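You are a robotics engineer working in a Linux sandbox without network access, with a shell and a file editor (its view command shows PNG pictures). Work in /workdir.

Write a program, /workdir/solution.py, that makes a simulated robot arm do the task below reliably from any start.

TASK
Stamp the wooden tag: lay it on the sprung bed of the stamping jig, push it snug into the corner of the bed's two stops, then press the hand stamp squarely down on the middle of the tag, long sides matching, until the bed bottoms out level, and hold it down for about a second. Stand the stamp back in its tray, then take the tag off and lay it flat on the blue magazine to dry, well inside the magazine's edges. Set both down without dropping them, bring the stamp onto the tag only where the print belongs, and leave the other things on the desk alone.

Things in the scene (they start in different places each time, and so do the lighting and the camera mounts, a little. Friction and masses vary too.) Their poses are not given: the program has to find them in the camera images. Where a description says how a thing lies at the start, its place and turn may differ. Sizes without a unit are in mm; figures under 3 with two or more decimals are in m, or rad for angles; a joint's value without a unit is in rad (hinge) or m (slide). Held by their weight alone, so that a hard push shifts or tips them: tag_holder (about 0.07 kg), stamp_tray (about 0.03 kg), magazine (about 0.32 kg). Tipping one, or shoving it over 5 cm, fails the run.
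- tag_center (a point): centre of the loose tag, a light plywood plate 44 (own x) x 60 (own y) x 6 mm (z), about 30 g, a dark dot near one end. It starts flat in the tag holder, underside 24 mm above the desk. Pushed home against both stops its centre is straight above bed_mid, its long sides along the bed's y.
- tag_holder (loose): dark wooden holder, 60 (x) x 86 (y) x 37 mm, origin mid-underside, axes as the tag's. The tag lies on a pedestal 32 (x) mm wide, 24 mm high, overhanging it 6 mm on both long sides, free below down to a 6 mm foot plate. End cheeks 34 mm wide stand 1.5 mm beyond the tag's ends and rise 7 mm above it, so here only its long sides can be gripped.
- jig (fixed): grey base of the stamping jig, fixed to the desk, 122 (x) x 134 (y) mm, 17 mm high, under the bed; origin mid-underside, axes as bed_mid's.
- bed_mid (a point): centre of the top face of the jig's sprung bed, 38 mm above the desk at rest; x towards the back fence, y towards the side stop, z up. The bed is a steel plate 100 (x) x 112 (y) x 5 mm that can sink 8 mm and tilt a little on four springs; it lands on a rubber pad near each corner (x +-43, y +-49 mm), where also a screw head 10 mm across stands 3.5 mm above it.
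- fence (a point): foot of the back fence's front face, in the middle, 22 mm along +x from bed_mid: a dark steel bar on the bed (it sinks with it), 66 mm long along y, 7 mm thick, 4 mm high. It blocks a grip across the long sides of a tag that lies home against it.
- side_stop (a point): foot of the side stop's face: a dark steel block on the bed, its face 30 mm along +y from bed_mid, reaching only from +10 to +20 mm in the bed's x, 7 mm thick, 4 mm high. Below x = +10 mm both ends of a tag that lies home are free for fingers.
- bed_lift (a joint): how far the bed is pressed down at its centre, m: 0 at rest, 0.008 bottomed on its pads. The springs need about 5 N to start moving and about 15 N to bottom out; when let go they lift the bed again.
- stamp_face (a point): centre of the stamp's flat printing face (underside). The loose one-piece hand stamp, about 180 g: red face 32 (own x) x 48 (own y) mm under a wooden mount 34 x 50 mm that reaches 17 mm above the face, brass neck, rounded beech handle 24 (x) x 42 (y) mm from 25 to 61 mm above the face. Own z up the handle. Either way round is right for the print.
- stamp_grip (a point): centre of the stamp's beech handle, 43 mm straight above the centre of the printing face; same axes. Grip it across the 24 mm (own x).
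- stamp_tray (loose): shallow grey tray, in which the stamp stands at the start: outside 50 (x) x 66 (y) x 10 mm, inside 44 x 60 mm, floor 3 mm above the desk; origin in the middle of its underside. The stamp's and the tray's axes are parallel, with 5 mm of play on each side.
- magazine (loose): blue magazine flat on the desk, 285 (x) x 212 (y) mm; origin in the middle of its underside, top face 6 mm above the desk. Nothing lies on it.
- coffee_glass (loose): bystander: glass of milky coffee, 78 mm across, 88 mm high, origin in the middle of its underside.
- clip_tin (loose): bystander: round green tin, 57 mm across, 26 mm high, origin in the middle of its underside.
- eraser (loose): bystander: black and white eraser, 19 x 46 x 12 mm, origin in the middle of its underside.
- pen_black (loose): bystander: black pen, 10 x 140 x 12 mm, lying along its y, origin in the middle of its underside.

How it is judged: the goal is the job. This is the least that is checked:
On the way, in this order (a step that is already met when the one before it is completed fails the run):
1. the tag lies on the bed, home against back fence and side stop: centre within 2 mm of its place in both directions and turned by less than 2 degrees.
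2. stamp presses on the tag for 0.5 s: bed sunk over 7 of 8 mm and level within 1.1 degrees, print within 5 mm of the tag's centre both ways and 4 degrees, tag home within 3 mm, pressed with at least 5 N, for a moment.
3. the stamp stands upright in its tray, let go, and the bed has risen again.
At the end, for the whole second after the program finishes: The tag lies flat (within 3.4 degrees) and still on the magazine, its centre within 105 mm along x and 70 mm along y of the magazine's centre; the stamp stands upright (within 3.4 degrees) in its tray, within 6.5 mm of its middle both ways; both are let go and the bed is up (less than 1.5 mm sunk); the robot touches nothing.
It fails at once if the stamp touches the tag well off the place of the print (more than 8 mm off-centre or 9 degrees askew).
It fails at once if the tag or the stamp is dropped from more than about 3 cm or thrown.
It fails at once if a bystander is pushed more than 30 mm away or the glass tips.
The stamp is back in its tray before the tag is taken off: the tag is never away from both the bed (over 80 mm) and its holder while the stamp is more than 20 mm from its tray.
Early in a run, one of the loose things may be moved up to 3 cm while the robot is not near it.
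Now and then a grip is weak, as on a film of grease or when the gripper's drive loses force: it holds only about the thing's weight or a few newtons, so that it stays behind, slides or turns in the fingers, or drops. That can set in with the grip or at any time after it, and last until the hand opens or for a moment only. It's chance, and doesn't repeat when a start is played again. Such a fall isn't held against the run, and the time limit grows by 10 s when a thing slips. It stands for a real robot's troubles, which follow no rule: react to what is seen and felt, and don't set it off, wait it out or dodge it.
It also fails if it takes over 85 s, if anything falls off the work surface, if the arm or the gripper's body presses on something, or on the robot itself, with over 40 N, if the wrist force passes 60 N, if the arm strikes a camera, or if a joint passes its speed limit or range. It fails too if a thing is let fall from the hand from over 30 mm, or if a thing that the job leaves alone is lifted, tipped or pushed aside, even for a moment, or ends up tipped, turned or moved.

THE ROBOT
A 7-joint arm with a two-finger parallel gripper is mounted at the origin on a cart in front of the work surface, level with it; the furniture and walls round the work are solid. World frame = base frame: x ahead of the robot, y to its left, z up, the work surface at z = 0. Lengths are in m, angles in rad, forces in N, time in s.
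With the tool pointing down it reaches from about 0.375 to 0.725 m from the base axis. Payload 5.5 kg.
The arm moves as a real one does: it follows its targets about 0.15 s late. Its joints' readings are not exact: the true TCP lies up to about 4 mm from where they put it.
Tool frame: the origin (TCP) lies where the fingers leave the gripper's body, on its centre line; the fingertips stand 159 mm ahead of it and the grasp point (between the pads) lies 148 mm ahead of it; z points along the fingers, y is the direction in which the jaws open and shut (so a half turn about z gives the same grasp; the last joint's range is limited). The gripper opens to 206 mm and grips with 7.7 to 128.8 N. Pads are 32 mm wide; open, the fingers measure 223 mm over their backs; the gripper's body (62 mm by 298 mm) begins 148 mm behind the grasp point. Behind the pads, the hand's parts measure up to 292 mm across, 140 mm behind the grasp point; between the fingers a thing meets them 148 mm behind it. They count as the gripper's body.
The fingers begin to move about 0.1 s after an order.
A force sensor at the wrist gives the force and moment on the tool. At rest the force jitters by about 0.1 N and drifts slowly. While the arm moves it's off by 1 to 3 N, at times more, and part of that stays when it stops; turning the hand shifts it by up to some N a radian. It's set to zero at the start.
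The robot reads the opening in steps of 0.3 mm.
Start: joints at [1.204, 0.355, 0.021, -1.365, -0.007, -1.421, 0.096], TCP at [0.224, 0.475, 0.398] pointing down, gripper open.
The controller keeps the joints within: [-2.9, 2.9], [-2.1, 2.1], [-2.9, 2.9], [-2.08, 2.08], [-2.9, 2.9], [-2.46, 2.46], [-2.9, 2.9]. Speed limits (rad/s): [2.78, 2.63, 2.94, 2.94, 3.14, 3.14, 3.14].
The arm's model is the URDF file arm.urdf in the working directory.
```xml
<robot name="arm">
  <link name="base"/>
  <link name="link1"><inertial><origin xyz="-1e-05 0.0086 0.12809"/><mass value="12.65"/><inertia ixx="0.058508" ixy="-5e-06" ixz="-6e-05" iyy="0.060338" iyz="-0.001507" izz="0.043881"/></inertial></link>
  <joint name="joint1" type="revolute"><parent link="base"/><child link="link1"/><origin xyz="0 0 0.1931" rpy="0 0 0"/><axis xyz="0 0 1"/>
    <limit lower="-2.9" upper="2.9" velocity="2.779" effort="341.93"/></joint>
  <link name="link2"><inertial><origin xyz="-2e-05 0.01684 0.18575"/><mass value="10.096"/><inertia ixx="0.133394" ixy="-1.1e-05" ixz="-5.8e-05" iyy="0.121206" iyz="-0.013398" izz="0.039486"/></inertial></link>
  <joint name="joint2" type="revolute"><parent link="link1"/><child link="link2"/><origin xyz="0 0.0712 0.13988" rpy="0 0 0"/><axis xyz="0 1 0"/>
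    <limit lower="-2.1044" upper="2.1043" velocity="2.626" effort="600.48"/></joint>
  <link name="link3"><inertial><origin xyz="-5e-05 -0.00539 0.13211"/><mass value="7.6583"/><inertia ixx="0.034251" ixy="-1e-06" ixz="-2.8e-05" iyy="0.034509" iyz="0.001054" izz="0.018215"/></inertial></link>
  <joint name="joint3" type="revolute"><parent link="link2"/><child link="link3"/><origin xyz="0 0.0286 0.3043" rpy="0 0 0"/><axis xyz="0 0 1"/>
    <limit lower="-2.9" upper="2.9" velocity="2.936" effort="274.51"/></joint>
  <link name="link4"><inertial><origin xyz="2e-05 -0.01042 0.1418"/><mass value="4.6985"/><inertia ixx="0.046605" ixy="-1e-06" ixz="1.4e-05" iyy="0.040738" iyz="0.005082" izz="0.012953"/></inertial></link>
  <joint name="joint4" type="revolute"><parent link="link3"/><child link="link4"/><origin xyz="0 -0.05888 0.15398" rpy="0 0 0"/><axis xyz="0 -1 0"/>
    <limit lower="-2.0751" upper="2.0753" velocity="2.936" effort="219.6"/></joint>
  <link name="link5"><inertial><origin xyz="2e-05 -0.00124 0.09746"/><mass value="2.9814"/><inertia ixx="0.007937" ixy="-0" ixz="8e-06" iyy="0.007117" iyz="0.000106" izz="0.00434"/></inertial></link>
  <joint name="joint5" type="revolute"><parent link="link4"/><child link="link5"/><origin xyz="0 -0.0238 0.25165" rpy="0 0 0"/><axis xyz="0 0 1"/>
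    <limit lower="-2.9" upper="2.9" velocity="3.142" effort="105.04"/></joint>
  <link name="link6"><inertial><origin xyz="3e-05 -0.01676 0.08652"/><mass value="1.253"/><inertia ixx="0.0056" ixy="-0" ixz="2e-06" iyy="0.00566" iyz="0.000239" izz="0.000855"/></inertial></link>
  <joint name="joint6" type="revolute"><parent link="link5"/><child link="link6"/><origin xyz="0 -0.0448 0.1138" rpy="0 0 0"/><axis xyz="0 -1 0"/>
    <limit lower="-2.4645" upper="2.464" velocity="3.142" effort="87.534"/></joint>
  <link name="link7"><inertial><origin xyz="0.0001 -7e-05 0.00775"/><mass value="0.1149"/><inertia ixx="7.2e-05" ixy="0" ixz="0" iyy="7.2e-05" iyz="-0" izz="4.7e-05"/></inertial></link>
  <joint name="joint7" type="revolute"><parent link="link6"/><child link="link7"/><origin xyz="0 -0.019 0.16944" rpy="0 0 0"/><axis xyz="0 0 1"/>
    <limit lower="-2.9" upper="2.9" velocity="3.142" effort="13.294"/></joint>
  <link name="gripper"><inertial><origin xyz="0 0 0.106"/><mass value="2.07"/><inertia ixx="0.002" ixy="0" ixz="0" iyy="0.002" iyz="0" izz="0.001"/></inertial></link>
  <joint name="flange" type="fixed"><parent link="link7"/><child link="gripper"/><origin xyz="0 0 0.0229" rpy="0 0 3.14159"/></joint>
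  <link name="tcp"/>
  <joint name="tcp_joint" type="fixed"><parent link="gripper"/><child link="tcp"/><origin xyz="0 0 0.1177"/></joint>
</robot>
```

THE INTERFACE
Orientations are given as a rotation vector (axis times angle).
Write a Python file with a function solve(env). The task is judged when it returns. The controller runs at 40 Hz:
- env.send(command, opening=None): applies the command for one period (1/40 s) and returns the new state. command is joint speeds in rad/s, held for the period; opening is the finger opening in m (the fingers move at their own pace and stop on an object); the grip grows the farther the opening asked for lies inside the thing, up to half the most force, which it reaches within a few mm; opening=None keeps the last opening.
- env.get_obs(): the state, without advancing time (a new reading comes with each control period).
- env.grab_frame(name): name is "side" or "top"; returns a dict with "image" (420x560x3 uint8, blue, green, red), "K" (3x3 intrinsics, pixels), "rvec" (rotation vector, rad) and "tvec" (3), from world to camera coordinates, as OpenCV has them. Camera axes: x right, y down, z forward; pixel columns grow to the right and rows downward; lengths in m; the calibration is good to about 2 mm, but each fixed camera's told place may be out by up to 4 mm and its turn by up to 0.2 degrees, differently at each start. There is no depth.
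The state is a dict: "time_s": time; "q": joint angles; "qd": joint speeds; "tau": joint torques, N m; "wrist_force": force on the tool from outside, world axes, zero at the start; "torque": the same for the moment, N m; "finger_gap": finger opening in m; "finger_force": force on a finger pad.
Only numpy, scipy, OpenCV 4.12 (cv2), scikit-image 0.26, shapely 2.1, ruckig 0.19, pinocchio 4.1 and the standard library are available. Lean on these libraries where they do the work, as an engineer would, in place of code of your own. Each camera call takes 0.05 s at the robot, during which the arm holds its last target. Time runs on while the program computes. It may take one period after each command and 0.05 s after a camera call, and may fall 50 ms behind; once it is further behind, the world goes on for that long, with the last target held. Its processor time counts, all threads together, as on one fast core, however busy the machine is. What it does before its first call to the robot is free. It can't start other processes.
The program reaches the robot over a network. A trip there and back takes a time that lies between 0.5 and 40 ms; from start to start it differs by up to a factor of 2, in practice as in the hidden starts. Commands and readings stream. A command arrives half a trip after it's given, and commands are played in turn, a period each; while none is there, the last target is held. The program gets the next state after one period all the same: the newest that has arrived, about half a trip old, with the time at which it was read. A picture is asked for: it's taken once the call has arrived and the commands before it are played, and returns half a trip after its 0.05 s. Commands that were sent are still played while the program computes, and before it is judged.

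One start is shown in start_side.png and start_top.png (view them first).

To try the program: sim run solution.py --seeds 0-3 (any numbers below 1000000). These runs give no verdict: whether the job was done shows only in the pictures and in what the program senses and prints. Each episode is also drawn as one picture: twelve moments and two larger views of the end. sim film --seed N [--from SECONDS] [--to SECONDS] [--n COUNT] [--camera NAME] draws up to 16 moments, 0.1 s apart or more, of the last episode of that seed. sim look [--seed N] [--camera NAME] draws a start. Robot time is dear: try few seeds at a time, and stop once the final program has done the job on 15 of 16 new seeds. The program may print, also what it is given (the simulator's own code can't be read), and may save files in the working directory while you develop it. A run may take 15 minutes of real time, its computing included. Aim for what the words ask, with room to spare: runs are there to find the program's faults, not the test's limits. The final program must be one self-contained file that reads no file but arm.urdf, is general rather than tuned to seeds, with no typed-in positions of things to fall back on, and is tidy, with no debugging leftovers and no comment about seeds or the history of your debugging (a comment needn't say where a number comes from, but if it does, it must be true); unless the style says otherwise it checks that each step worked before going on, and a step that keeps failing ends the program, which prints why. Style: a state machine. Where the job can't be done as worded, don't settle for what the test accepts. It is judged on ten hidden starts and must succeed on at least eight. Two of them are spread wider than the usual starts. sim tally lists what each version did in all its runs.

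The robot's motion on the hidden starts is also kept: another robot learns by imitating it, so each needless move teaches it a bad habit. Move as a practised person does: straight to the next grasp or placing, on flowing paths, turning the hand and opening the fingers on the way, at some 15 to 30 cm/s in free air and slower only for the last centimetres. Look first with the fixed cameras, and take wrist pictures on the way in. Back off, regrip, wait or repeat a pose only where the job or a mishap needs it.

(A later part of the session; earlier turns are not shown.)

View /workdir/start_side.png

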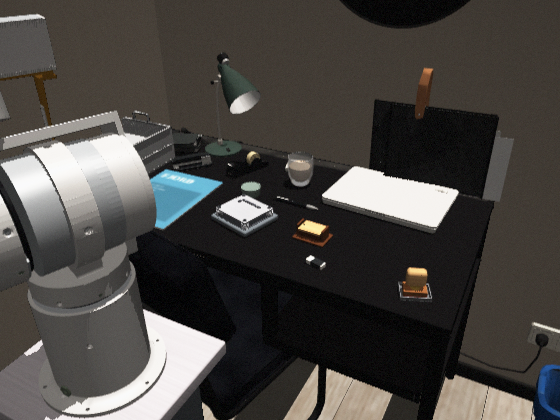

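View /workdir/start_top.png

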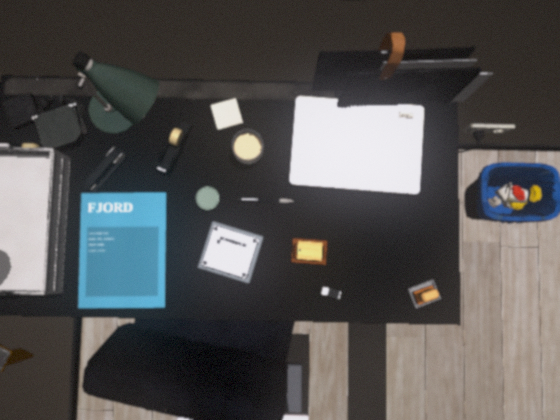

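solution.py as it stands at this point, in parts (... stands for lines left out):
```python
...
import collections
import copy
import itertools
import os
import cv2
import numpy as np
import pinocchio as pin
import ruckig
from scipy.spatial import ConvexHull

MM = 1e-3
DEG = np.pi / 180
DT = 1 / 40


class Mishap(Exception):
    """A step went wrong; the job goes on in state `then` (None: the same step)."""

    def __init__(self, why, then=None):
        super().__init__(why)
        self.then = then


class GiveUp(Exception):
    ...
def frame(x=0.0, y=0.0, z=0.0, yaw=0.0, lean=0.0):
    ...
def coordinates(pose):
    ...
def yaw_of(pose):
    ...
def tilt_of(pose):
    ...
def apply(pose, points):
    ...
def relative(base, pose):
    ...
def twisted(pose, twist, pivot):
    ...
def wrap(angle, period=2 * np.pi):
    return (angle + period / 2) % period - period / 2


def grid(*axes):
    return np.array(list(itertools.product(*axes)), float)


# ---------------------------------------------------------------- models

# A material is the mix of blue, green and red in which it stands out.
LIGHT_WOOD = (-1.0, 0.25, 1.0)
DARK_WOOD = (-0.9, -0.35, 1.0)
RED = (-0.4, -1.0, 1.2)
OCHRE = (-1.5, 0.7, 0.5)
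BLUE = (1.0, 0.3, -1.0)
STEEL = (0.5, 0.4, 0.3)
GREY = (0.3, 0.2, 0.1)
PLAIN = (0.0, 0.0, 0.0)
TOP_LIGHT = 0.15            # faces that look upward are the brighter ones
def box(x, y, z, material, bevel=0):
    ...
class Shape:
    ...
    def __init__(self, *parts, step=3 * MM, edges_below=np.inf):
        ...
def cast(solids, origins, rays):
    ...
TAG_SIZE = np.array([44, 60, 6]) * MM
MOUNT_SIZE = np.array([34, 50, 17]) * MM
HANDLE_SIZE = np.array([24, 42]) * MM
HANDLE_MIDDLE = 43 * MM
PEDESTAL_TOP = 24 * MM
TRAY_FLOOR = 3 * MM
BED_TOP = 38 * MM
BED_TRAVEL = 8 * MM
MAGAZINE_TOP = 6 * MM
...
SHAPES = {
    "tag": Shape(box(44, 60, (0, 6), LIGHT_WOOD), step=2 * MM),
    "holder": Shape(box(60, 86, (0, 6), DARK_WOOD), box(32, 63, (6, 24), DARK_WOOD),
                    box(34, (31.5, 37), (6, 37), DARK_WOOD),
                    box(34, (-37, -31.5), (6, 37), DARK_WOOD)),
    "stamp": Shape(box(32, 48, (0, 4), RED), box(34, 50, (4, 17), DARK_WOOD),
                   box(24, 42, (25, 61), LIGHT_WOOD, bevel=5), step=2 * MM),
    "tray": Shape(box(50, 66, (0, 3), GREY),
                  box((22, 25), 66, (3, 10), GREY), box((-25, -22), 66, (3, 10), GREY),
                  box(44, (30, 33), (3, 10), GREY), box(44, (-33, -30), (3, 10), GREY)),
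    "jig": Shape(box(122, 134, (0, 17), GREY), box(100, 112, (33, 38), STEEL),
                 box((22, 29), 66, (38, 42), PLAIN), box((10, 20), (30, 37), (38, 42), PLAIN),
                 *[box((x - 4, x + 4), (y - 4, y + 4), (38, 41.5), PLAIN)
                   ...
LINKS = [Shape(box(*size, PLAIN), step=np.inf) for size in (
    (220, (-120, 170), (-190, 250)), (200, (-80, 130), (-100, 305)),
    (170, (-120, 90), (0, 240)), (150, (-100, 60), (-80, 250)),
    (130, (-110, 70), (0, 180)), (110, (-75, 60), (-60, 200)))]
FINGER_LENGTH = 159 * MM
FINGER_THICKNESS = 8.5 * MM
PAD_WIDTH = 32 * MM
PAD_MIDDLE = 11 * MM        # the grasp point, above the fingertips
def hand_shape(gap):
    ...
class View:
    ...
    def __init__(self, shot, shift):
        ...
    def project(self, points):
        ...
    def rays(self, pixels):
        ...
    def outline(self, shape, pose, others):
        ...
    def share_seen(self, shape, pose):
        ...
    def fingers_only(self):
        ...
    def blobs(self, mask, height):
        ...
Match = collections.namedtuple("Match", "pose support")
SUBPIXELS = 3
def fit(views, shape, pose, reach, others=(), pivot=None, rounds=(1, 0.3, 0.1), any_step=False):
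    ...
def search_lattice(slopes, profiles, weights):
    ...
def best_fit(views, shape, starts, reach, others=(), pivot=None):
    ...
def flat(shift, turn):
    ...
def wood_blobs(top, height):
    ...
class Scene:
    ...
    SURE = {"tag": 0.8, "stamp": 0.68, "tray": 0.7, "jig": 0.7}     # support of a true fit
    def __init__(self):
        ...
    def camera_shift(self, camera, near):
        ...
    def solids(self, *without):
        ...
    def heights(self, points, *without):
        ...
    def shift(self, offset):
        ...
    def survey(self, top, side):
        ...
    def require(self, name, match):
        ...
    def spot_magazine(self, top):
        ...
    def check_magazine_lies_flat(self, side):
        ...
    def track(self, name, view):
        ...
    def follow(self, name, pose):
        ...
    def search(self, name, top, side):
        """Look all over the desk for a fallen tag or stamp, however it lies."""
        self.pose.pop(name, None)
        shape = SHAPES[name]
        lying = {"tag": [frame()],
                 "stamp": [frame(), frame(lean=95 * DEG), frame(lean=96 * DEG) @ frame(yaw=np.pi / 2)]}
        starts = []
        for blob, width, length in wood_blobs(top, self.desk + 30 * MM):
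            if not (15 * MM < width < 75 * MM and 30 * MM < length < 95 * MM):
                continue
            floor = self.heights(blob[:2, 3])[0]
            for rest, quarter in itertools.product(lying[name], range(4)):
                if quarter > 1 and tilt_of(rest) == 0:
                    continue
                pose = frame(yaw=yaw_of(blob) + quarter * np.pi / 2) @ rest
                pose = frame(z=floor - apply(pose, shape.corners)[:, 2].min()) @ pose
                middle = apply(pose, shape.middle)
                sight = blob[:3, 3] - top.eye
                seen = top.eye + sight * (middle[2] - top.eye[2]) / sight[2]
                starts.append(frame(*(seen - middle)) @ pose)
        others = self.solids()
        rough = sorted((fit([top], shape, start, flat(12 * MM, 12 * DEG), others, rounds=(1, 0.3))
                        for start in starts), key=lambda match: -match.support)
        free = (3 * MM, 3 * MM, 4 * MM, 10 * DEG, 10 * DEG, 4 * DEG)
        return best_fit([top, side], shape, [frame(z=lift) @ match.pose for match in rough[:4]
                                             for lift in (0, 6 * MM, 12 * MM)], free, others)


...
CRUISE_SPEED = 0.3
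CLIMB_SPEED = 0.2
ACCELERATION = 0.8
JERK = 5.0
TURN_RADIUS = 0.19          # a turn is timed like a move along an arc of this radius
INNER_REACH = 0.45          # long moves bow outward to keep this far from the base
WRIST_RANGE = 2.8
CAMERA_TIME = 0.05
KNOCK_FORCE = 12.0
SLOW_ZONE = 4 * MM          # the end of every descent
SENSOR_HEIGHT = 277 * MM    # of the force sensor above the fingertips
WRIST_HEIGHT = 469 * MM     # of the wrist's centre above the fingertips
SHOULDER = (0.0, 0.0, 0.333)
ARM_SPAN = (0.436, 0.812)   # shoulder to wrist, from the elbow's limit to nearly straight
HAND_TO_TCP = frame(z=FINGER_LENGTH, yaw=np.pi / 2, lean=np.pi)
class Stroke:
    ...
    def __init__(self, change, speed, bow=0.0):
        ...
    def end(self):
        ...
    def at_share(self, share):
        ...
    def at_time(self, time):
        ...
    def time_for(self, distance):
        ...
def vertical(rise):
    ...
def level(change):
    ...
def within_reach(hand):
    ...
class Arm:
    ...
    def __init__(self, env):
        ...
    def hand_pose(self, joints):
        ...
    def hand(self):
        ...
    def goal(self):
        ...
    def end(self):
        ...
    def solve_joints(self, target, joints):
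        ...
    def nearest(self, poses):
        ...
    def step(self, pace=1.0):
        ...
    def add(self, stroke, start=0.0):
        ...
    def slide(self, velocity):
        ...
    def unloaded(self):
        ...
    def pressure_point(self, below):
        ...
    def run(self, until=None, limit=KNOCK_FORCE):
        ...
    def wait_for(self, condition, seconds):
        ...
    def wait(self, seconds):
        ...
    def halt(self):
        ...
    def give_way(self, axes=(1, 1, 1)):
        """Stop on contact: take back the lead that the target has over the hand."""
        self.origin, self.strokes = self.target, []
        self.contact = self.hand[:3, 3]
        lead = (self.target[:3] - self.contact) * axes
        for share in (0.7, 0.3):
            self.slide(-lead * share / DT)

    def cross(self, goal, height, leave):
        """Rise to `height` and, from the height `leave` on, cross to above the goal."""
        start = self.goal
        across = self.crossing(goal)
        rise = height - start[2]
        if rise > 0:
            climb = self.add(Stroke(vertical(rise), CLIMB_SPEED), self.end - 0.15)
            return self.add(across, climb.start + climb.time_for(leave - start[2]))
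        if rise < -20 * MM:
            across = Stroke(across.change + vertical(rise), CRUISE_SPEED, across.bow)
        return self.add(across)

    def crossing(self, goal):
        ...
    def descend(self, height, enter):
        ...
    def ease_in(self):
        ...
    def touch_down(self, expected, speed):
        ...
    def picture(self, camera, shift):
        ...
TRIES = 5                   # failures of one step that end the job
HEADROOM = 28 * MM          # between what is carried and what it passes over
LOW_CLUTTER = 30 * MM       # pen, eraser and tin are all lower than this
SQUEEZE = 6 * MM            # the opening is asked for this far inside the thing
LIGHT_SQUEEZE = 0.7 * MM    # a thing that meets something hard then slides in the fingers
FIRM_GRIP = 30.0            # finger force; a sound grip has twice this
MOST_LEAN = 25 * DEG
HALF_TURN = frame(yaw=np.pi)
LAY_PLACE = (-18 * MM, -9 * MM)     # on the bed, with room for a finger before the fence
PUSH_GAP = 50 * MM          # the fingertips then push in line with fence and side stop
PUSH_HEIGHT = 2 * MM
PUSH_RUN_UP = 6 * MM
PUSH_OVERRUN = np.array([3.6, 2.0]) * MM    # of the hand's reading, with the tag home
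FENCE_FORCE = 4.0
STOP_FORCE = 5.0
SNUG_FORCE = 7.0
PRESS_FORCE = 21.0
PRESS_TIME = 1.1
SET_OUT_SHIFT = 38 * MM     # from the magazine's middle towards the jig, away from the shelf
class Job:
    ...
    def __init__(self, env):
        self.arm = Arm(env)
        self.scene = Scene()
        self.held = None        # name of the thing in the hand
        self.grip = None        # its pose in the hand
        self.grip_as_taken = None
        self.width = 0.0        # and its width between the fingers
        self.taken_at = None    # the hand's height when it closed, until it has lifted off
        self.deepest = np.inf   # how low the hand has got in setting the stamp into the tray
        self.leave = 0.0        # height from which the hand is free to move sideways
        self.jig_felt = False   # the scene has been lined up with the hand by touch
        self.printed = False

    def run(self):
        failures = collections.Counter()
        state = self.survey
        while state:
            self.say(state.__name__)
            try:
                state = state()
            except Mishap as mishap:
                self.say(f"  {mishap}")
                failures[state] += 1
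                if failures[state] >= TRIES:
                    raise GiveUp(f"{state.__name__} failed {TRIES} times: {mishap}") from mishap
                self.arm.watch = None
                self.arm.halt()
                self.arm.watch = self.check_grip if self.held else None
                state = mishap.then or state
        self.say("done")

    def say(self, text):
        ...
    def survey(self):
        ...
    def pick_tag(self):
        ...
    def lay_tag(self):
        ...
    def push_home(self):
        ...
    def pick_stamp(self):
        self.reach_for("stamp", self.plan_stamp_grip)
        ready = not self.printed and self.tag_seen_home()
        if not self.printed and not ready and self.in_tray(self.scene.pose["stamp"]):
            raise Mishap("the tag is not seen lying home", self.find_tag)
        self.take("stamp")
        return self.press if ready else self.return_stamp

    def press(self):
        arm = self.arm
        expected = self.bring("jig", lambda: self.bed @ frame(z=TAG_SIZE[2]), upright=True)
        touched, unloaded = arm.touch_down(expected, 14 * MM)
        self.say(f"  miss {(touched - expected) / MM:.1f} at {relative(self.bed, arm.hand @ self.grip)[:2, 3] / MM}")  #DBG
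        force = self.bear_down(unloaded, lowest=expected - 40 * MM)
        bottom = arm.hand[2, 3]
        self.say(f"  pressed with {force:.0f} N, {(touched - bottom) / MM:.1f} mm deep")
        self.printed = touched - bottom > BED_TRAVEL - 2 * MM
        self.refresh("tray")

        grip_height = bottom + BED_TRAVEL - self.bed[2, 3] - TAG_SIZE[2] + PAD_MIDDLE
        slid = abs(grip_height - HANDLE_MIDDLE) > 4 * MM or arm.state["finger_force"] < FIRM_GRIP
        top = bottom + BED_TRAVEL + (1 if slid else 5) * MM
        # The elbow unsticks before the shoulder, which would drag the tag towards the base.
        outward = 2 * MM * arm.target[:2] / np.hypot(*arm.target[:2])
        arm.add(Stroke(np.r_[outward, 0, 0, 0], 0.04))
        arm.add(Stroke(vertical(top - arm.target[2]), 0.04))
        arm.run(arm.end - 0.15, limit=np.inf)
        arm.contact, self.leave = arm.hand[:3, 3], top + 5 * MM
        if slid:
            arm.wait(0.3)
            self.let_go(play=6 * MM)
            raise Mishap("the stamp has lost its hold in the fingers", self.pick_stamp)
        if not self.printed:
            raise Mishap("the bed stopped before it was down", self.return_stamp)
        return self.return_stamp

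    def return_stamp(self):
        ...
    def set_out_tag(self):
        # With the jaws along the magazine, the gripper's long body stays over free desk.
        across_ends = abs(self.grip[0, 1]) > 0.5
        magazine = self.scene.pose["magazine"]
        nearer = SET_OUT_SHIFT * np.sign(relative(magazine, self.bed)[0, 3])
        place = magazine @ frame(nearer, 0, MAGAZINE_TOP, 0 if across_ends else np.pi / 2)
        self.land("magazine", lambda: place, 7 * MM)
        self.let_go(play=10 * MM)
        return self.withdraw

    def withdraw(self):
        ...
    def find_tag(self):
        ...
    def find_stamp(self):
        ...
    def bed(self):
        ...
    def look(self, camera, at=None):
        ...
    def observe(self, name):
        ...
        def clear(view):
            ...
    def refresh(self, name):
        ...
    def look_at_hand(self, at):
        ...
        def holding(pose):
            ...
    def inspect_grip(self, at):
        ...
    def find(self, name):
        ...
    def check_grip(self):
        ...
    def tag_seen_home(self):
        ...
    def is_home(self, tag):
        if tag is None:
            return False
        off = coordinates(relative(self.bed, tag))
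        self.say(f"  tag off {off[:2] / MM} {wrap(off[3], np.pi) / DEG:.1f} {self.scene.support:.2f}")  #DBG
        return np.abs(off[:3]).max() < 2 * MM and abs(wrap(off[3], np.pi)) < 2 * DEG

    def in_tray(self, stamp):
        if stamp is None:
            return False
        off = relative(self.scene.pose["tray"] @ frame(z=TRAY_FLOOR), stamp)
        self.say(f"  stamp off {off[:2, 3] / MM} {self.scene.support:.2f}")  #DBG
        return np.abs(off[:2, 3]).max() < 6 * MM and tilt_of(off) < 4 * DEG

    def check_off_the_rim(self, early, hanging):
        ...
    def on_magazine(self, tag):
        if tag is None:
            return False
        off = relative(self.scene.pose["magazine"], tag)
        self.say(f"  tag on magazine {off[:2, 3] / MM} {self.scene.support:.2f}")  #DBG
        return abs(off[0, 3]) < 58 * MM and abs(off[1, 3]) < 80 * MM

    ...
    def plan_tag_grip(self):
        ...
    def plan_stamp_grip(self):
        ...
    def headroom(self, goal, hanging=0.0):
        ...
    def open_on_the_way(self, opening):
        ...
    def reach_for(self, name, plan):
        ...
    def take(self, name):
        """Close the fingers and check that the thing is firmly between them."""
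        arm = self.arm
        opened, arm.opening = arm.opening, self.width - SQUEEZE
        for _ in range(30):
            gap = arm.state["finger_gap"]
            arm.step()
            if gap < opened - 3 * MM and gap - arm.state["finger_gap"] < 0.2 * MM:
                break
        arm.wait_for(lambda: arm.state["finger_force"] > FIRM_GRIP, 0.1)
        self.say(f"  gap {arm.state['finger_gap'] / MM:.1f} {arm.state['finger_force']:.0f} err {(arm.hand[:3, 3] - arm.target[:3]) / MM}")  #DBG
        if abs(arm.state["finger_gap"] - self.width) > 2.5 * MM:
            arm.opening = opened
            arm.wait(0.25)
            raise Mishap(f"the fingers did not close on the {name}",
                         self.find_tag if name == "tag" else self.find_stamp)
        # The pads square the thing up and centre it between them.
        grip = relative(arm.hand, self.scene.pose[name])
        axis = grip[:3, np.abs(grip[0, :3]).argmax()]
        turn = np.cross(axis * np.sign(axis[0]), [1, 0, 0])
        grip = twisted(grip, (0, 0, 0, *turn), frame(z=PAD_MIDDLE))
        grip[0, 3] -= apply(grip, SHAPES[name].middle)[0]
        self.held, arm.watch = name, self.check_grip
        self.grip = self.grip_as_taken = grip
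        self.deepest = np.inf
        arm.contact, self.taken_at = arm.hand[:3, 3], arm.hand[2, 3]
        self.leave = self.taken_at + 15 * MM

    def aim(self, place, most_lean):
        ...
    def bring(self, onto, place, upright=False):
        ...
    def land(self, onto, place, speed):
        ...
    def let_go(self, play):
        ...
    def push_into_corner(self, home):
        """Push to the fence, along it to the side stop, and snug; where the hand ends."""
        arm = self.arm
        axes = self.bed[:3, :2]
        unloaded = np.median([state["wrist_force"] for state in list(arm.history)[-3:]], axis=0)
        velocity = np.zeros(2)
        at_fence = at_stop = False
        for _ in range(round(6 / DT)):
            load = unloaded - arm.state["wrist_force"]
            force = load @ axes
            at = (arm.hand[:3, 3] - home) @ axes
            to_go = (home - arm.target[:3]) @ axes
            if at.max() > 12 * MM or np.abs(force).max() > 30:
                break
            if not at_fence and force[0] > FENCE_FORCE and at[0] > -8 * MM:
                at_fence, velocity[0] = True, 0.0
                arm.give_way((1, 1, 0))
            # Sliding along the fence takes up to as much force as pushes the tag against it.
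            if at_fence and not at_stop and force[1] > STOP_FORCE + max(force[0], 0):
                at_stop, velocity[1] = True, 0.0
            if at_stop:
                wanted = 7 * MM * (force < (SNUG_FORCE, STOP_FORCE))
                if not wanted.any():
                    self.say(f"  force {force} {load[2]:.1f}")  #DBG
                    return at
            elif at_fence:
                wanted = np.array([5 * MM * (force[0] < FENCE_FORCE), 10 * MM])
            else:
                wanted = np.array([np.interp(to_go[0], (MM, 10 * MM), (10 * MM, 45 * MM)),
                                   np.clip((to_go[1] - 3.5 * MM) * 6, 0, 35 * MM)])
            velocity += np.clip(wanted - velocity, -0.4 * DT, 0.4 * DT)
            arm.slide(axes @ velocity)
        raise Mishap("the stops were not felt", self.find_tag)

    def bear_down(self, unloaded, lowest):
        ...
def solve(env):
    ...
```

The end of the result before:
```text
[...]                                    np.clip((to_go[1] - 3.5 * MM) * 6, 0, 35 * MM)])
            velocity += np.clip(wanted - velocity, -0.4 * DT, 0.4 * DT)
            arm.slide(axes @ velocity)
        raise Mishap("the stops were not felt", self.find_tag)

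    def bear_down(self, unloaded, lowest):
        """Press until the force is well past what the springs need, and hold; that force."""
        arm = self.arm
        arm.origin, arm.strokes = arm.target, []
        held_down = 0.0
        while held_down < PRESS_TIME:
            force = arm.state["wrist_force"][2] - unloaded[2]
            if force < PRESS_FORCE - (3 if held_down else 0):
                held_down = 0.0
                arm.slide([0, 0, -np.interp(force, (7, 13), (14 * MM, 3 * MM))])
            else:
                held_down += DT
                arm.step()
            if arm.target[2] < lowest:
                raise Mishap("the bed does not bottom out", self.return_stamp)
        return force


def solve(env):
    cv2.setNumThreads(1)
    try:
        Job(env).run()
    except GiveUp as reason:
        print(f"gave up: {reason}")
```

```bash
cd /workdir; cat > dev/p12.py <<'E'
exec(open('dev/ed.py').read())
rep('''        failures = collections.Counter()
''','''        failures = collections.Counter()
        look_again = {self.pick_tag: self.find_tag, self.push_home: self.find_tag,
                      self.pick_stamp: self.find_stamp}
''')
rep("state = mishap.then or state","state = mishap.then or look_again.get(state, state)")
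rep('''"""A step went wrong; the job goes on in state `then` (None: the same step)."""''','''"""A step went wrong; the job goes on in state `then` (None: try the step afresh)."""''')
between('''        # The elbow unsticks before''','''        arm.add(Stroke(vertical(top''','''        arm.ready_to_lift()
''')
rep('''    def cross(self, goal''','''    def ready_to_lift(self):
        """From rest the elbow unsticks first, drawing the hand inward: bear outward."""
        outward = self.target[:2] / np.hypot(*self.target[:2])
        self.add(Stroke(np.r_[2 * MM * outward, 0, 0, 0], CLIMB_SPEED))

    def cross(self, goal''')
rep('''        self.leave = self.taken_at + 15 * MM
''','''        self.leave = self.taken_at + 15 * MM
        arm.ready_to_lift()
''')
rep('''        self.grip_as_taken = None
        self.width = 0.0        # and its width between the fingers
''','''        self.grip_as_taken = None
        self.width = 0.0        # its width between the fingers
''')
rep('''raise Mishap("the tag is not seen lying home", self.find_tag)''','''raise Mishap("the tag is not seen lying home", self.find_tag)''')
save()
open('dev/with_dbg.py','w').write(s)

# tidy reports in place of the debugging lines
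rep('''        self.say(f"  tag off {off[:2] / MM} {wrap(off[3], np.pi) / DEG:.1f} {self.scene.support:.2f}")  #DBG
        return np.abs(off[:3]).max() < 2 * MM and abs(wrap(off[3], np.pi)) < 2 * DEG
''','''        turn = wrap(off[3], np.pi)
        self.say(f"  tag seen {in_mm(off)} and {turn / DEG:.1f} deg from home")
        return np.abs(off[:3]).max() < 2 * MM and abs(turn) < 2 * DEG
''')
rep('''        self.say(f"  stamp off {off[:2, 3] / MM} {self.scene.support:.2f}")  #DBG
''','''        self.say(f"  stamp seen {in_mm(off[:, 3])} from the tray's middle")
''')
rep('''        self.say(f"  tag on magazine {off[:2, 3] / MM} {self.scene.support:.2f}")  #DBG
''','''        self.say(f"  tag seen {in_mm(off[:, 3])} from the magazine's middle")
''')
rep('''# ---------------------------------------------------------------- models''','''def in_mm(point):
    return f"({point[0] / MM:.1f}, {point[1] / MM:.1f}) mm"


# ---------------------------------------------------------------- models''')
s=''.join(l for l in s.splitlines(True) if '#DBG' not in l)
rep('''            load = unloaded - arm.state["wrist_force"]
            force = load @ axes
''','''            force = (unloaded - arm.state["wrist_force"]) @ axes
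''')
rep('''        lying = {"tag": [frame()],
                 "stamp": [frame(), frame(lean=95 * DEG), frame(lean=96 * DEG) @ frame(yaw=np.pi / 2)]}
''','''        lying = [frame()]
        if name == "stamp":
            lying += [frame(lean=95 * DEG) @ frame(yaw=turn) for turn in (0, np.pi / 2)]
''')
rep("itertools.product(lying[name], range(4))","itertools.product(lying, range(4))")
rep('''"""Close the fingers and check that the thing is firmly between them."""''','''"""Close the fingers and check that the thing is between them."""''')
rep('''"""Push to the fence, along it to the side stop, and snug; where the hand ends."""''','''"""Push to the fence, along it to the side stop, then snug; the hand's end, from home."""''')
rep('''        # With the jaws along the magazine, the gripper's long body stays over free desk.''','''        # With the jaws along the magazine, the gripper's long body keeps off the paper tray.''')
save()
E
python3 dev/p12.py; awk 'length>100{print FILENAME": "FNR": "length}' solution.py; python3 -m pyflakes solution.py 2>&1 | head; python3 - <<'E'
import re,ast
s=open('/workdir/solution.py').read(); t=ast.parse(s)
names=[n.name for n in ast.walk(t) if isinstance(n,(ast.FunctionDef,ast.ClassDef))]+re.findall(r'^([A-Z_]+) =',s,re.M)
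print([n for n in names if len(re.findall(r'\b'+n+r'\b',s))<2], len(s.splitlines()))
E
sed -n '/^class Scene/,/^# ---.* the job/p' solution.py; sim tally
```

```text
[] 1439
class Scene:
    """The poses of the things that are not in the hand."""

    SURE = {"tag": 0.8, "stamp": 0.68, "tray": 0.7, "jig": 0.7}     # support of a true fit

    def __init__(self):
        self.pose = {}
        self.desk = 0.0
        self.offset = np.zeros(3)       # from the top camera's frame to the joints'
        self.side_errors = []           # (place, how far off the side camera saw it)

    def camera_shift(self, camera, near):
        """The correction that makes a camera agree with the scene around a place."""
        if camera == "top" or not self.side_errors:
            return self.offset
        places, errors = np.array(self.side_errors).transpose(1, 0, 2)
        weights = 1 / (np.linalg.norm(places - near, axis=1) ** 2 + 0.06 ** 2)
        return self.offset - np.average(errors, axis=0, weights=weights)

    def solids(self, *without):
        return [(SHAPES[name], pose) for name, pose in self.pose.items() if name not in without]

    def heights(self, points, *without):
        """Height of the topmost known surface above each (x, y)."""
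        origins = np.c_[np.atleast_2d(points)[:, :2], np.ones(len(np.atleast_2d(points)))]
        depth, _ = cast(self.solids(*without), origins, [0.0, 0.0, -1.0])
        return np.maximum(1 - depth, self.desk)

    def shift(self, offset):
        """Move everything, cameras included, to agree better with the hand."""
        for name, pose in self.pose.items():
            self.pose[name] = frame(*offset) @ pose
        self.offset = self.offset + offset
        self.desk += offset[2]

    def survey(self, top, side):
        """Find everything from scratch."""
        self.pose = {}
        blue, green, red = cv2.split(top.image)

        grey = blue * (np.abs(red - blue) < 0.25 * blue)
        for floor in (150, 75):
            jig = best_fit([top], SHAPES["jig"], [
                frame(*pose[:2, 3], 0, yaw_of(pose) + quarter * np.pi / 2)
                for pose, width, length in top.blobs(grey > floor, 25 * MM)
                if 90 * MM < width and length < 165 * MM for quarter in range(4)
            ], flat(10 * MM, 6 * DEG))
            if jig.support > 0.75:
                break
        self.require("jig", jig)

        wood = wood_blobs(top, 28 * MM)
        tags = [frame(*pose[:2, 3], PEDESTAL_TOP, yaw_of(pose)) for pose, width, length in wood
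                if 36 * MM < width < 70 * MM and max(54 * MM, 1.15 * width) < length < 100 * MM]
        self.require("tag", max(
            (fit([top], SHAPES["tag"], tag, flat(8 * MM, 8 * DEG),
                 [(SHAPES["holder"], tag @ frame(z=-PEDESTAL_TOP))]) for tag in tags),
            key=lambda match: match.support, default=Match(None, 0.0)))
        self.pose["holder"] = self.pose["tag"] @ frame(z=-PEDESTAL_TOP)

        self.require("stamp", best_fit([top], SHAPES["stamp"], [
            frame(*pose[:2, 3], TRAY_FLOOR, yaw_of(pose)) for pose, width, length in wood
            if 26 * MM < width < 55 * MM and 45 * MM < length < 80 * MM
            and np.linalg.norm((pose - self.pose["tag"])[:2, 3]) > 40 * MM
        ], flat(8 * MM, 12 * DEG)))
        self.pose["tray"] = fit([top], SHAPES["tray"], self.pose["stamp"] @ frame(z=-TRAY_FLOOR),
                                flat(5 * MM, 6 * DEG), self.solids()).pose
        self.pose["stamp"] = fit([top], SHAPES["stamp"], self.pose["tray"] @ frame(z=TRAY_FLOOR),
                                 flat(5 * MM, 3 * DEG), self.solids("stamp")).pose

        if not self.spot_magazine(top):
            raise Mishap("the magazine is not to be seen")
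        coffee = (red > 110) & (red - blue > 0.07 * red) & (green > 0.8 * red)
        discs = [pose[:2, 3] for pose, width, length in top.blobs(coffee, 65 * MM)
                 if 55 * MM < width and length < min(85 * MM, 1.15 * width)]
        if discs:
            self.pose["glass"] = frame(*min(discs, key=np.linalg.norm))

        # The cameras are both a little off: note by how much they disagree on each thing.
        errors = {name: (fit([side], SHAPES[name], self.pose[name], flat(22 * MM, 0)).pose
                         - self.pose[name])[:3, 3] for name in ("jig", "tag", "stamp")}
        common = frame(*np.median(list(errors.values()), axis=0))
        for name in errors:
            others = [(shape, common @ pose) for shape, pose in self.solids(name)]
            match = fit([side], SHAPES[name], common @ self.pose[name], flat(6 * MM, 0), others)
            seen = match.pose if match.support > 0.6 else common @ self.pose[name]
            self.side_errors.append((self.pose[name][:3, 3], (seen - self.pose[name])[:3, 3]))

    def require(self, name, match):
        if match.support < 0.6:
            raise Mishap(f"the {name} is not to be seen")
        self.pose[name] = match.pose

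    def spot_magazine(self, top):
        blue, green, red = cv2.split(top.image)
        cover = blue * ((blue - red > 0.22 * blue) & (green - red > 0.14 * blue))
        for floor in (110, 75, 50):
            for pose, width, length in top.blobs(cover > floor, self.desk + MAGAZINE_TOP):
                if 200 * MM < width < 235 * MM and 270 * MM < length < 310 * MM:
                    self.pose["magazine"] = pose @ frame(z=-MAGAZINE_TOP)
                    return True
        return False

    def check_magazine_lies_flat(self, side):
        """Shoved under something, the magazine is levered off the desk: note it if so."""
        shape, pose, others = SHAPES["magazine"], self.pose["magazine"], self.solids("magazine")
        starts = [frame(z=5 * MM) @ pose]
        for about_x, about_y in 7 * DEG * np.vstack([np.eye(2), -np.eye(2)]):
            tilted = twisted(pose, (0, 0, 0, about_x, about_y, 0), pose)
            starts.append(frame(z=self.desk - apply(tilted, shape.corners)[:, 2].min()) @ tilted)
        match = best_fit([side], shape, starts, (0, 10 * MM, 12 * MM, 5 * DEG, 5 * DEG, 0), others)
        raised = match.pose[2, 3] > self.desk + 8 * MM
        if match.support > 0.75 and raised and tilt_of(match.pose) > 3 * DEG:
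            self.pose["magazine"] = match.pose

    def track(self, name, view):
        """Fit a thing where it was, or else up to 4 cm around; None if that fails."""
        shape, pose = SHAPES[name], self.pose[name]
        others = self.solids(name)
        match = fit([view], shape, pose, flat(3 * MM, 3 * DEG), others, rounds=(1, 0.3))
        if match.support < self.SURE[name]:
            around = np.arange(-2, 3) * 14 * MM
            starts = [pose @ frame(x, y) for x, y in grid(around, around) if np.hypot(x, y) < 0.033]
            match = best_fit([view], shape, starts, flat(8 * MM, 8 * DEG),
                             self.solids(name, "holder", "tray"))
        return match.pose if match.support >= self.SURE[name] else None

    def follow(self, name, pose):
        """Note a thing's pose if it has clearly moved; its holder or tray has gone with it."""
        if pose is None:
            return
        change = relative(self.pose[name], pose)
        if np.hypot(*change[:2, 3]) < 6 * MM and abs(yaw_of(change)) < 7 * DEG:
            return
        seat = {"tag": "holder", "stamp": "tray"}.get(name)
        if seat and np.linalg.norm(relative(self.pose[seat], self.pose[name])[:2, 3]) < 8 * MM:
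            self.pose[seat] = pose @ relative(self.pose[name], self.pose[seat])
        self.pose[name] = pose

    def search(self, name, top, side):
        """Look all over the desk for a fallen tag or stamp, however it lies."""
        self.pose.pop(name, None)
        shape = SHAPES[name]
        lying = [frame()]
        if name == "stamp":
            lying += [frame(lean=95 * DEG) @ frame(yaw=turn) for turn in (0, np.pi / 2)]
        starts = []
        for blob, width, length in wood_blobs(top, self.desk + 30 * MM):
            if not (15 * MM < width < 75 * MM and 30 * MM < length < 95 * MM):
                continue
            floor = self.heights(blob[:2, 3])[0]
            for rest, quarter in itertools.product(lying, range(4)):
                if quarter > 1 and tilt_of(rest) == 0:
                    continue
                pose = frame(yaw=yaw_of(blob) + quarter * np.pi / 2) @ rest
                pose = frame(z=floor - apply(pose, shape.corners)[:, 2].min()) @ pose
                middle = apply(pose, shape.middle)
                sight = blob[:3, 3] - top.eye
                seen = top.eye + sight * (middle[2] - top.eye[2]) / sight[2]
                starts.append(frame(*(seen - middle)) @ pose)
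        others = self.solids()
        rough = sorted((fit([top], shape, start, flat(12 * MM, 12 * DEG), others, rounds=(1, 0.3))
                        for start in starts), key=lambda match: -match.support)
        free = (3 * MM, 3 * MM, 4 * MM, 10 * DEG, 10 * DEG, 4 * DEG)
        return best_fit([top, side], shape, [frame(z=lift) @ match.pose for match in rough[:4]
                                             for lift in (0, 6 * MM, 12 * MM)], free, others)


# ---------------------------------------------------------------- motion

CRUISE_SPEED = 0.3
CLIMB_SPEED = 0.2
ACCELERATION = 0.8
JERK = 5.0
TURN_RADIUS = 0.19          # a turn is timed like a move along an arc of this radius
INNER_REACH = 0.45          # long moves bow outward to keep this far from the base
WRIST_RANGE = 2.8
CAMERA_TIME = 0.05
KNOCK_FORCE = 12.0
SLOW_ZONE = 4 * MM          # the end of every descent
SENSOR_HEIGHT = 277 * MM    # of the force sensor above the fingertips
WRIST_HEIGHT = 469 * MM     # of the wrist's centre above the fingertips
SHOULDER = (0.0, 0.0, 0.333)
ARM_SPAN = (0.436, 0.812)   # shoulder to wrist, from the elbow's limit to nearly straight
HAND_TO_TCP = frame(z=FINGER_LENGTH, yaw=np.pi / 2, lean=np.pi)


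class Stroke:
    """A jerk-limited move of the hand's five coordinates, from rest to rest."""

    def __init__(self, change, speed, bow=0.0):
        self.change, self.bow, self.start = change, bow, 0.0
        self.length = max(np.linalg.norm(change[:3]),
                          np.abs(change[3:]).max() * TURN_RADIUS, 1e-6)
        limits = ruckig.InputParameter(1)
        limits.current_position, limits.target_position = [0.0], [self.length]
        limits.max_velocity = [speed]
        limits.max_acceleration, limits.max_jerk = [ACCELERATION], [JERK]
        self.profile = ruckig.Trajectory(1)
        ruckig.Ruckig(1).calculate(limits, self.profile)

    @property
    def end(self):
        return self.start + self.profile.duration

    def at_share(self, share):
        return share * self.change + 4 * share * (1 - share) * self.bow

    def at_time(self, time):
        elapsed = np.clip(time - self.start, 0, self.profile.duration)
        return self.at_share(self.profile.at_time(elapsed)[0][0] / self.length)

    def time_for(self, distance):
        """How long it takes to cover the first `distance`."""
        if distance <= 0:
            return 0.0
        return self.profile.get_first_time_at_position(0, min(distance, 0.98 * self.length))


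def vertical(rise):
    return np.array([0, 0, rise, 0, 0])


def level(change):
    return change * [1, 1, 0, 1, 1]


def within_reach(hand):
    span = np.linalg.norm(apply(hand, [0, 0, WRIST_HEIGHT]) - SHOULDER)
    return ARM_SPAN[0] < span < ARM_SPAN[1]


class Arm:
    """Drives the fingertips' (x, y, z, yaw, lean) along a sum of overlapping strokes."""

    def __init__(self, env):
        self.env = env
        urdf = os.path.join(os.path.dirname(os.path.abspath(__file__)), "arm.urdf")
        self.model = pin.buildModelFromUrdf(urdf if os.path.exists(urdf) else "arm.urdf")
        self.data = self.model.createData()
        self.tcp = self.model.getFrameId("tcp")
        self.state = env.get_obs()
        self.history = collections.deque([self.state], maxlen=16)
        self.joints = self.state["q"].copy()
        self.target = self.origin = coordinates(self.hand_pose(self.joints))
        self.strokes = []
        self.clock = 0.0
        self.opening = None
        self.watch = None       # called after every period
        self.contact = None     # where the hand last bore on something, until it has left

    def hand_pose(self, joints):
        pin.framesForwardKinematics(self.model, self.data, joints)
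        return self.data.oMf[self.tcp].homogeneous @ np.linalg.inv(HAND_TO_TCP)

    @property
    def hand(self):
        return self.hand_pose(self.state["q"])

    @property
    def goal(self):
        """Where the strokes under way will end."""
        return self.origin + sum(stroke.change for stroke in self.strokes)

    @property
    def end(self):
        return max((stroke.end for stroke in self.strokes), default=self.clock)

    def solve_joints(self, target, joints):
        """Inverse kinematics with the third joint left where it is."""
        wanted = frame(*target) @ HAND_TO_TCP
        free = [0, 1, 3, 4, 5, 6]
        joints = joints.copy()
        for _ in range(2):
            jacobian = pin.computeFrameJacobian(self.model, self.data, joints, self.tcp,
                                                pin.LOCAL_WORLD_ALIGNED)[:, free]
            now = self.hand_pose(joints) @ HAND_TO_TCP
            error = np.r_[wanted[:3, 3] - now[:3, 3], pin.log3(wanted[:3, :3] @ now[:3, :3].T)]
            joints[free] += np.linalg.solve(jacobian.T @ jacobian + 1e-5 * np.eye(6),
                                            jacobian.T @ error)
            joints = np.clip(joints, self.model.lowerPositionLimit + 0.02,
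                             self.model.upperPositionLimit - 0.02)
        return joints

    def nearest(self, poses):
        """Of equally good hand poses, the coordinates reached with the least turn."""
        options = []
        for pose, laps in itertools.product(poses, (-1, 0, 1)):
            goal = coordinates(pose)
            turn = wrap(goal[3] - self.target[3]) + 2 * np.pi * laps
            goal[3] = self.target[3] + turn
            swing = np.arctan2(goal[1], goal[0]) - np.arctan2(self.target[1], self.target[0])
            wrist = abs(self.joints[6] + swing - turn)
            options.append((wrist > WRIST_RANGE, abs(turn), goal))
        return min(options, key=lambda option: option[:2])[2]

    def step(self, pace=1.0):
        self.clock += DT * pace
        self.target = self.origin + sum(stroke.at_time(self.clock) for stroke in self.strokes)
        if self.clock >= self.end:
            self.origin, self.strokes = self.target, []
        speeds = (self.solve_joints(self.target, self.joints) - self.joints) / DT
        speeds /= max(1.0, np.max(np.abs(speeds) / (0.8 * self.model.velocityLimit)))
        self.joints += speeds * DT
        self.state = self.env.send(speeds, self.opening)
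        if self.contact is not None and np.linalg.norm(self.hand[:3, 3] - self.contact) > 8 * MM:
            self.contact = None
            self.history.clear()
        self.history.append(self.state)
        if self.watch:
            self.watch()

    def add(self, stroke, start=0.0):
        stroke.start = max(start, self.clock)
        self.strokes.append(stroke)
        return stroke

    def slide(self, velocity):
        """One period at a given (x, y, z) velocity."""
        self.origin = self.origin + np.r_[velocity, 0, 0] * DT
        self.step()

    def unloaded(self):
        """What the wrist sensor has lately been reading, its offset being unsteady."""
        states = list(self.history)
        return np.median([state["wrist_force"] for state in states[:-4] or states], axis=0)

    def pressure_point(self, below):
        """Where a load that has just come on bears, in (x, y) from the fingertips.

        below: how far beneath the fingertips it does so.
        """
        wrenches = [np.r_[state["wrist_force"], state["torque"]] for state in self.history]
        force, torque = np.split(wrenches[-1] - np.mean(wrenches[-7:][:3], axis=0), 2)
        moment = np.array([-torque[1], torque[0]]) - (SENSOR_HEIGHT + below) * force[:2]
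        return moment / max(force[2], 1.0)

    def run(self, until=None, limit=KNOCK_FORCE):
        """Follow the strokes; running into something is a mishap."""
        until = self.end if until is None else until
        bearing = max(35.0, np.linalg.norm(self.state["wrist_force"]) + 5)
        while self.clock < until:
            self.step()
            force = np.linalg.norm(self.state["wrist_force"] - self.unloaded())
            if force > (limit if self.contact is None else max(limit, bearing)):
                self.give_way()
                raise Mishap("the hand ran into something")

    def wait_for(self, condition, seconds):
        for _ in range(round(seconds / DT)):
            if condition():
                break
            self.step()

    def wait(self, seconds):
        for _ in range(round(seconds / DT)):
            self.step()

    def halt(self):
        """Slow down along the path and forget the rest of it."""
        if self.strokes:
            for pace in np.linspace(1, 0, 9)[1:]:
                self.step(pace)
        self.origin, self.strokes = self.target, []

    def give_way(self, axes=(1, 1, 1)):
        """Stop on contact: take back the lead that the target has over the hand."""
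        self.origin, self.strokes = self.target, []
        self.contact = self.hand[:3, 3]
        lead = (self.target[:3] - self.contact) * axes
        for share in (0.7, 0.3):
            self.slide(-lead * share / DT)

    def ready_to_lift(self):
        """From rest the elbow unsticks first, drawing the hand inward: bear outward."""
        outward = self.target[:2] / np.hypot(*self.target[:2])
        self.add(Stroke(np.r_[2 * MM * outward, 0, 0, 0], CLIMB_SPEED))

    def cross(self, goal, height, leave):
        """Rise to `height` and, from the height `leave` on, cross to above the goal."""
        start = self.goal
        across = self.crossing(goal)
        rise = height - start[2]
        if rise > 0:
            climb = self.add(Stroke(vertical(rise), CLIMB_SPEED), self.end - 0.15)
            return self.add(across, climb.start + climb.time_for(leave - start[2]))
        if rise < -20 * MM:
            across = Stroke(across.change + vertical(rise), CRUISE_SPEED, across.bow)
        return self.add(across)

    def crossing(self, goal):
        start = self.goal
        middle = (start[:2] + goal[:2]) / 2
        radius = min(INNER_REACH, np.hypot(*start[:2]), np.hypot(*goal[:2]))
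        bow = middle * max(0.0, radius / np.hypot(*middle) - 1)
        return Stroke(level(goal - start), CRUISE_SPEED, np.r_[bow, 0, 0, 0])

    def descend(self, height, enter):
        """Go down to `height`, straight down from the height `enter` on.

        Returns the time at which there is last room to think again.
        """
        top = self.goal[2]
        down = Stroke(vertical(height - top), CLIMB_SPEED)
        self.add(down, self.end - 0.08 - down.time_for(top - enter))
        return down.start + max(0.1, down.time_for(top - enter - 25 * MM))

    def ease_in(self):
        """Finish a descent slowly: after a quick stop the joints stick short of the target."""
        height = self.goal[2] - SLOW_ZONE
        self.add(Stroke(vertical(-SLOW_ZONE), 20 * MM), self.end - 0.12)
        self.run(limit=7)
        self.wait_for(lambda: self.hand[2, 3] < height + 2.5 * MM, 0.3)

    def touch_down(self, expected, speed):
        """Creep on from the end of a descent until something is felt.

        Returns the height of the touch and the wrist force from before it.
        """
        self.add(Stroke(vertical(expected - 20 * MM - self.goal[2]), speed), self.end - 0.12)
        doubted = np.inf
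        while self.strokes:
            before = self.hand[2, 3]
            self.step()
            height, unloaded = self.hand[2, 3], self.unloaded()
            slow = before - height < 25 * MM * DT and height < expected + 12 * MM
            if self.state["wrist_force"][2] - unloaded[2] < (2.8 if slow else 7):
                continue
            if height < expected + SLOW_ZONE or abs(height - doubted) < MM:
                return height, unloaded
            # Too early: it may be only the sensor's error on the move.
            self.give_way((0, 0, 1))
            self.wait(0.15)
            if self.state["wrist_force"][2] - unloaded[2] > 3:
                return height, unloaded
            doubted, self.contact = height, None
            self.add(Stroke(vertical(min(0, expected + 12 * MM - height)), 0.1))
            self.add(Stroke(vertical(expected - 20 * MM - self.goal[2]), speed))
        raise Mishap("nothing was felt where the hand should have touched down")

    def picture(self, camera, shift):
        """A View that knows where the robot was when it was taken."""
        view = View(self.env.grab_frame(camera), shift)
        before, self.state = self.state, self.env.get_obs()
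        times = before["time_s"], self.state["time_s"]
        share = np.interp(times[1] - CAMERA_TIME, times, (0, 1))
        hand = self.hand_pose(before["q"] + share * (self.state["q"] - before["q"]))
        view.robot = [(hand_shape(self.state["finger_gap"]), hand)]
        view.robot += [(link, self.data.oMi[i].homogeneous) for i, link in enumerate(LINKS, 1)]
        return view


# ---------------------------------------------------------------- the job
version 1, dev/grab.py: 2 runs, on seeds 0-1; peak wrist force 0 N, highest fall 0 mm, largest shift of a thing to be left alone 0 mm
version 2, dev/grab.py: 12 runs, on seeds 0-11; peak wrist force 0 N, highest fall 0 mm, largest shift of a thing to be left alone 0 mm
version 3, dev/exp1.py: 1 runs, on seeds 0; peak wrist force 61 N, highest fall 0 mm, largest shift of a thing to be left alone 0 mm
version 4, dev/exp1.py: 1 runs, on seeds 0; peak wrist force 29 N, highest fall 0 mm, largest shift of a thing to be left alone 2 mm
version 5, dev/run.py: 7 runs, on seeds 0-3; peak wrist force 66 N, highest fall 14 mm, largest shift of a thing to be left alone 3 mm
version 6, dev/run.py: 24 runs, on seeds 2-16,102,107-108,112-113,135; peak wrist force 71 N, highest fall 84 mm, largest shift of a thing to be left alone 4 mm
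version 7, dev/grab2.py: 40 runs, on seeds 100-139; peak wrist force 0 N, highest fall 0 mm, largest shift of a thing to be left alone 0 mm
version 8, dev/exp2.py: 1 runs, on seeds 135; peak wrist force 17 N, highest fall 0 mm, largest shift of a thing to be left alone 0 mm
version 9, dev/exp2.py: 1 runs, on seeds 135; peak wrist force 51 N, highest fall 0 mm, largest shift of a thing to be left alone 0 mm
version 10, dev/exp3.py: 2 runs, on seeds 3,135; peak wrist force 61 N, highest fall 0 mm, largest shift of a thing to be left alone 0 mm
version 11, dev/exp3.py: 2 runs, on seeds 3,135; peak wrist force 41 N, highest fall 0 mm, largest shift of a thing to be left alone 0 mm
The program as it stands hasn't run.
```

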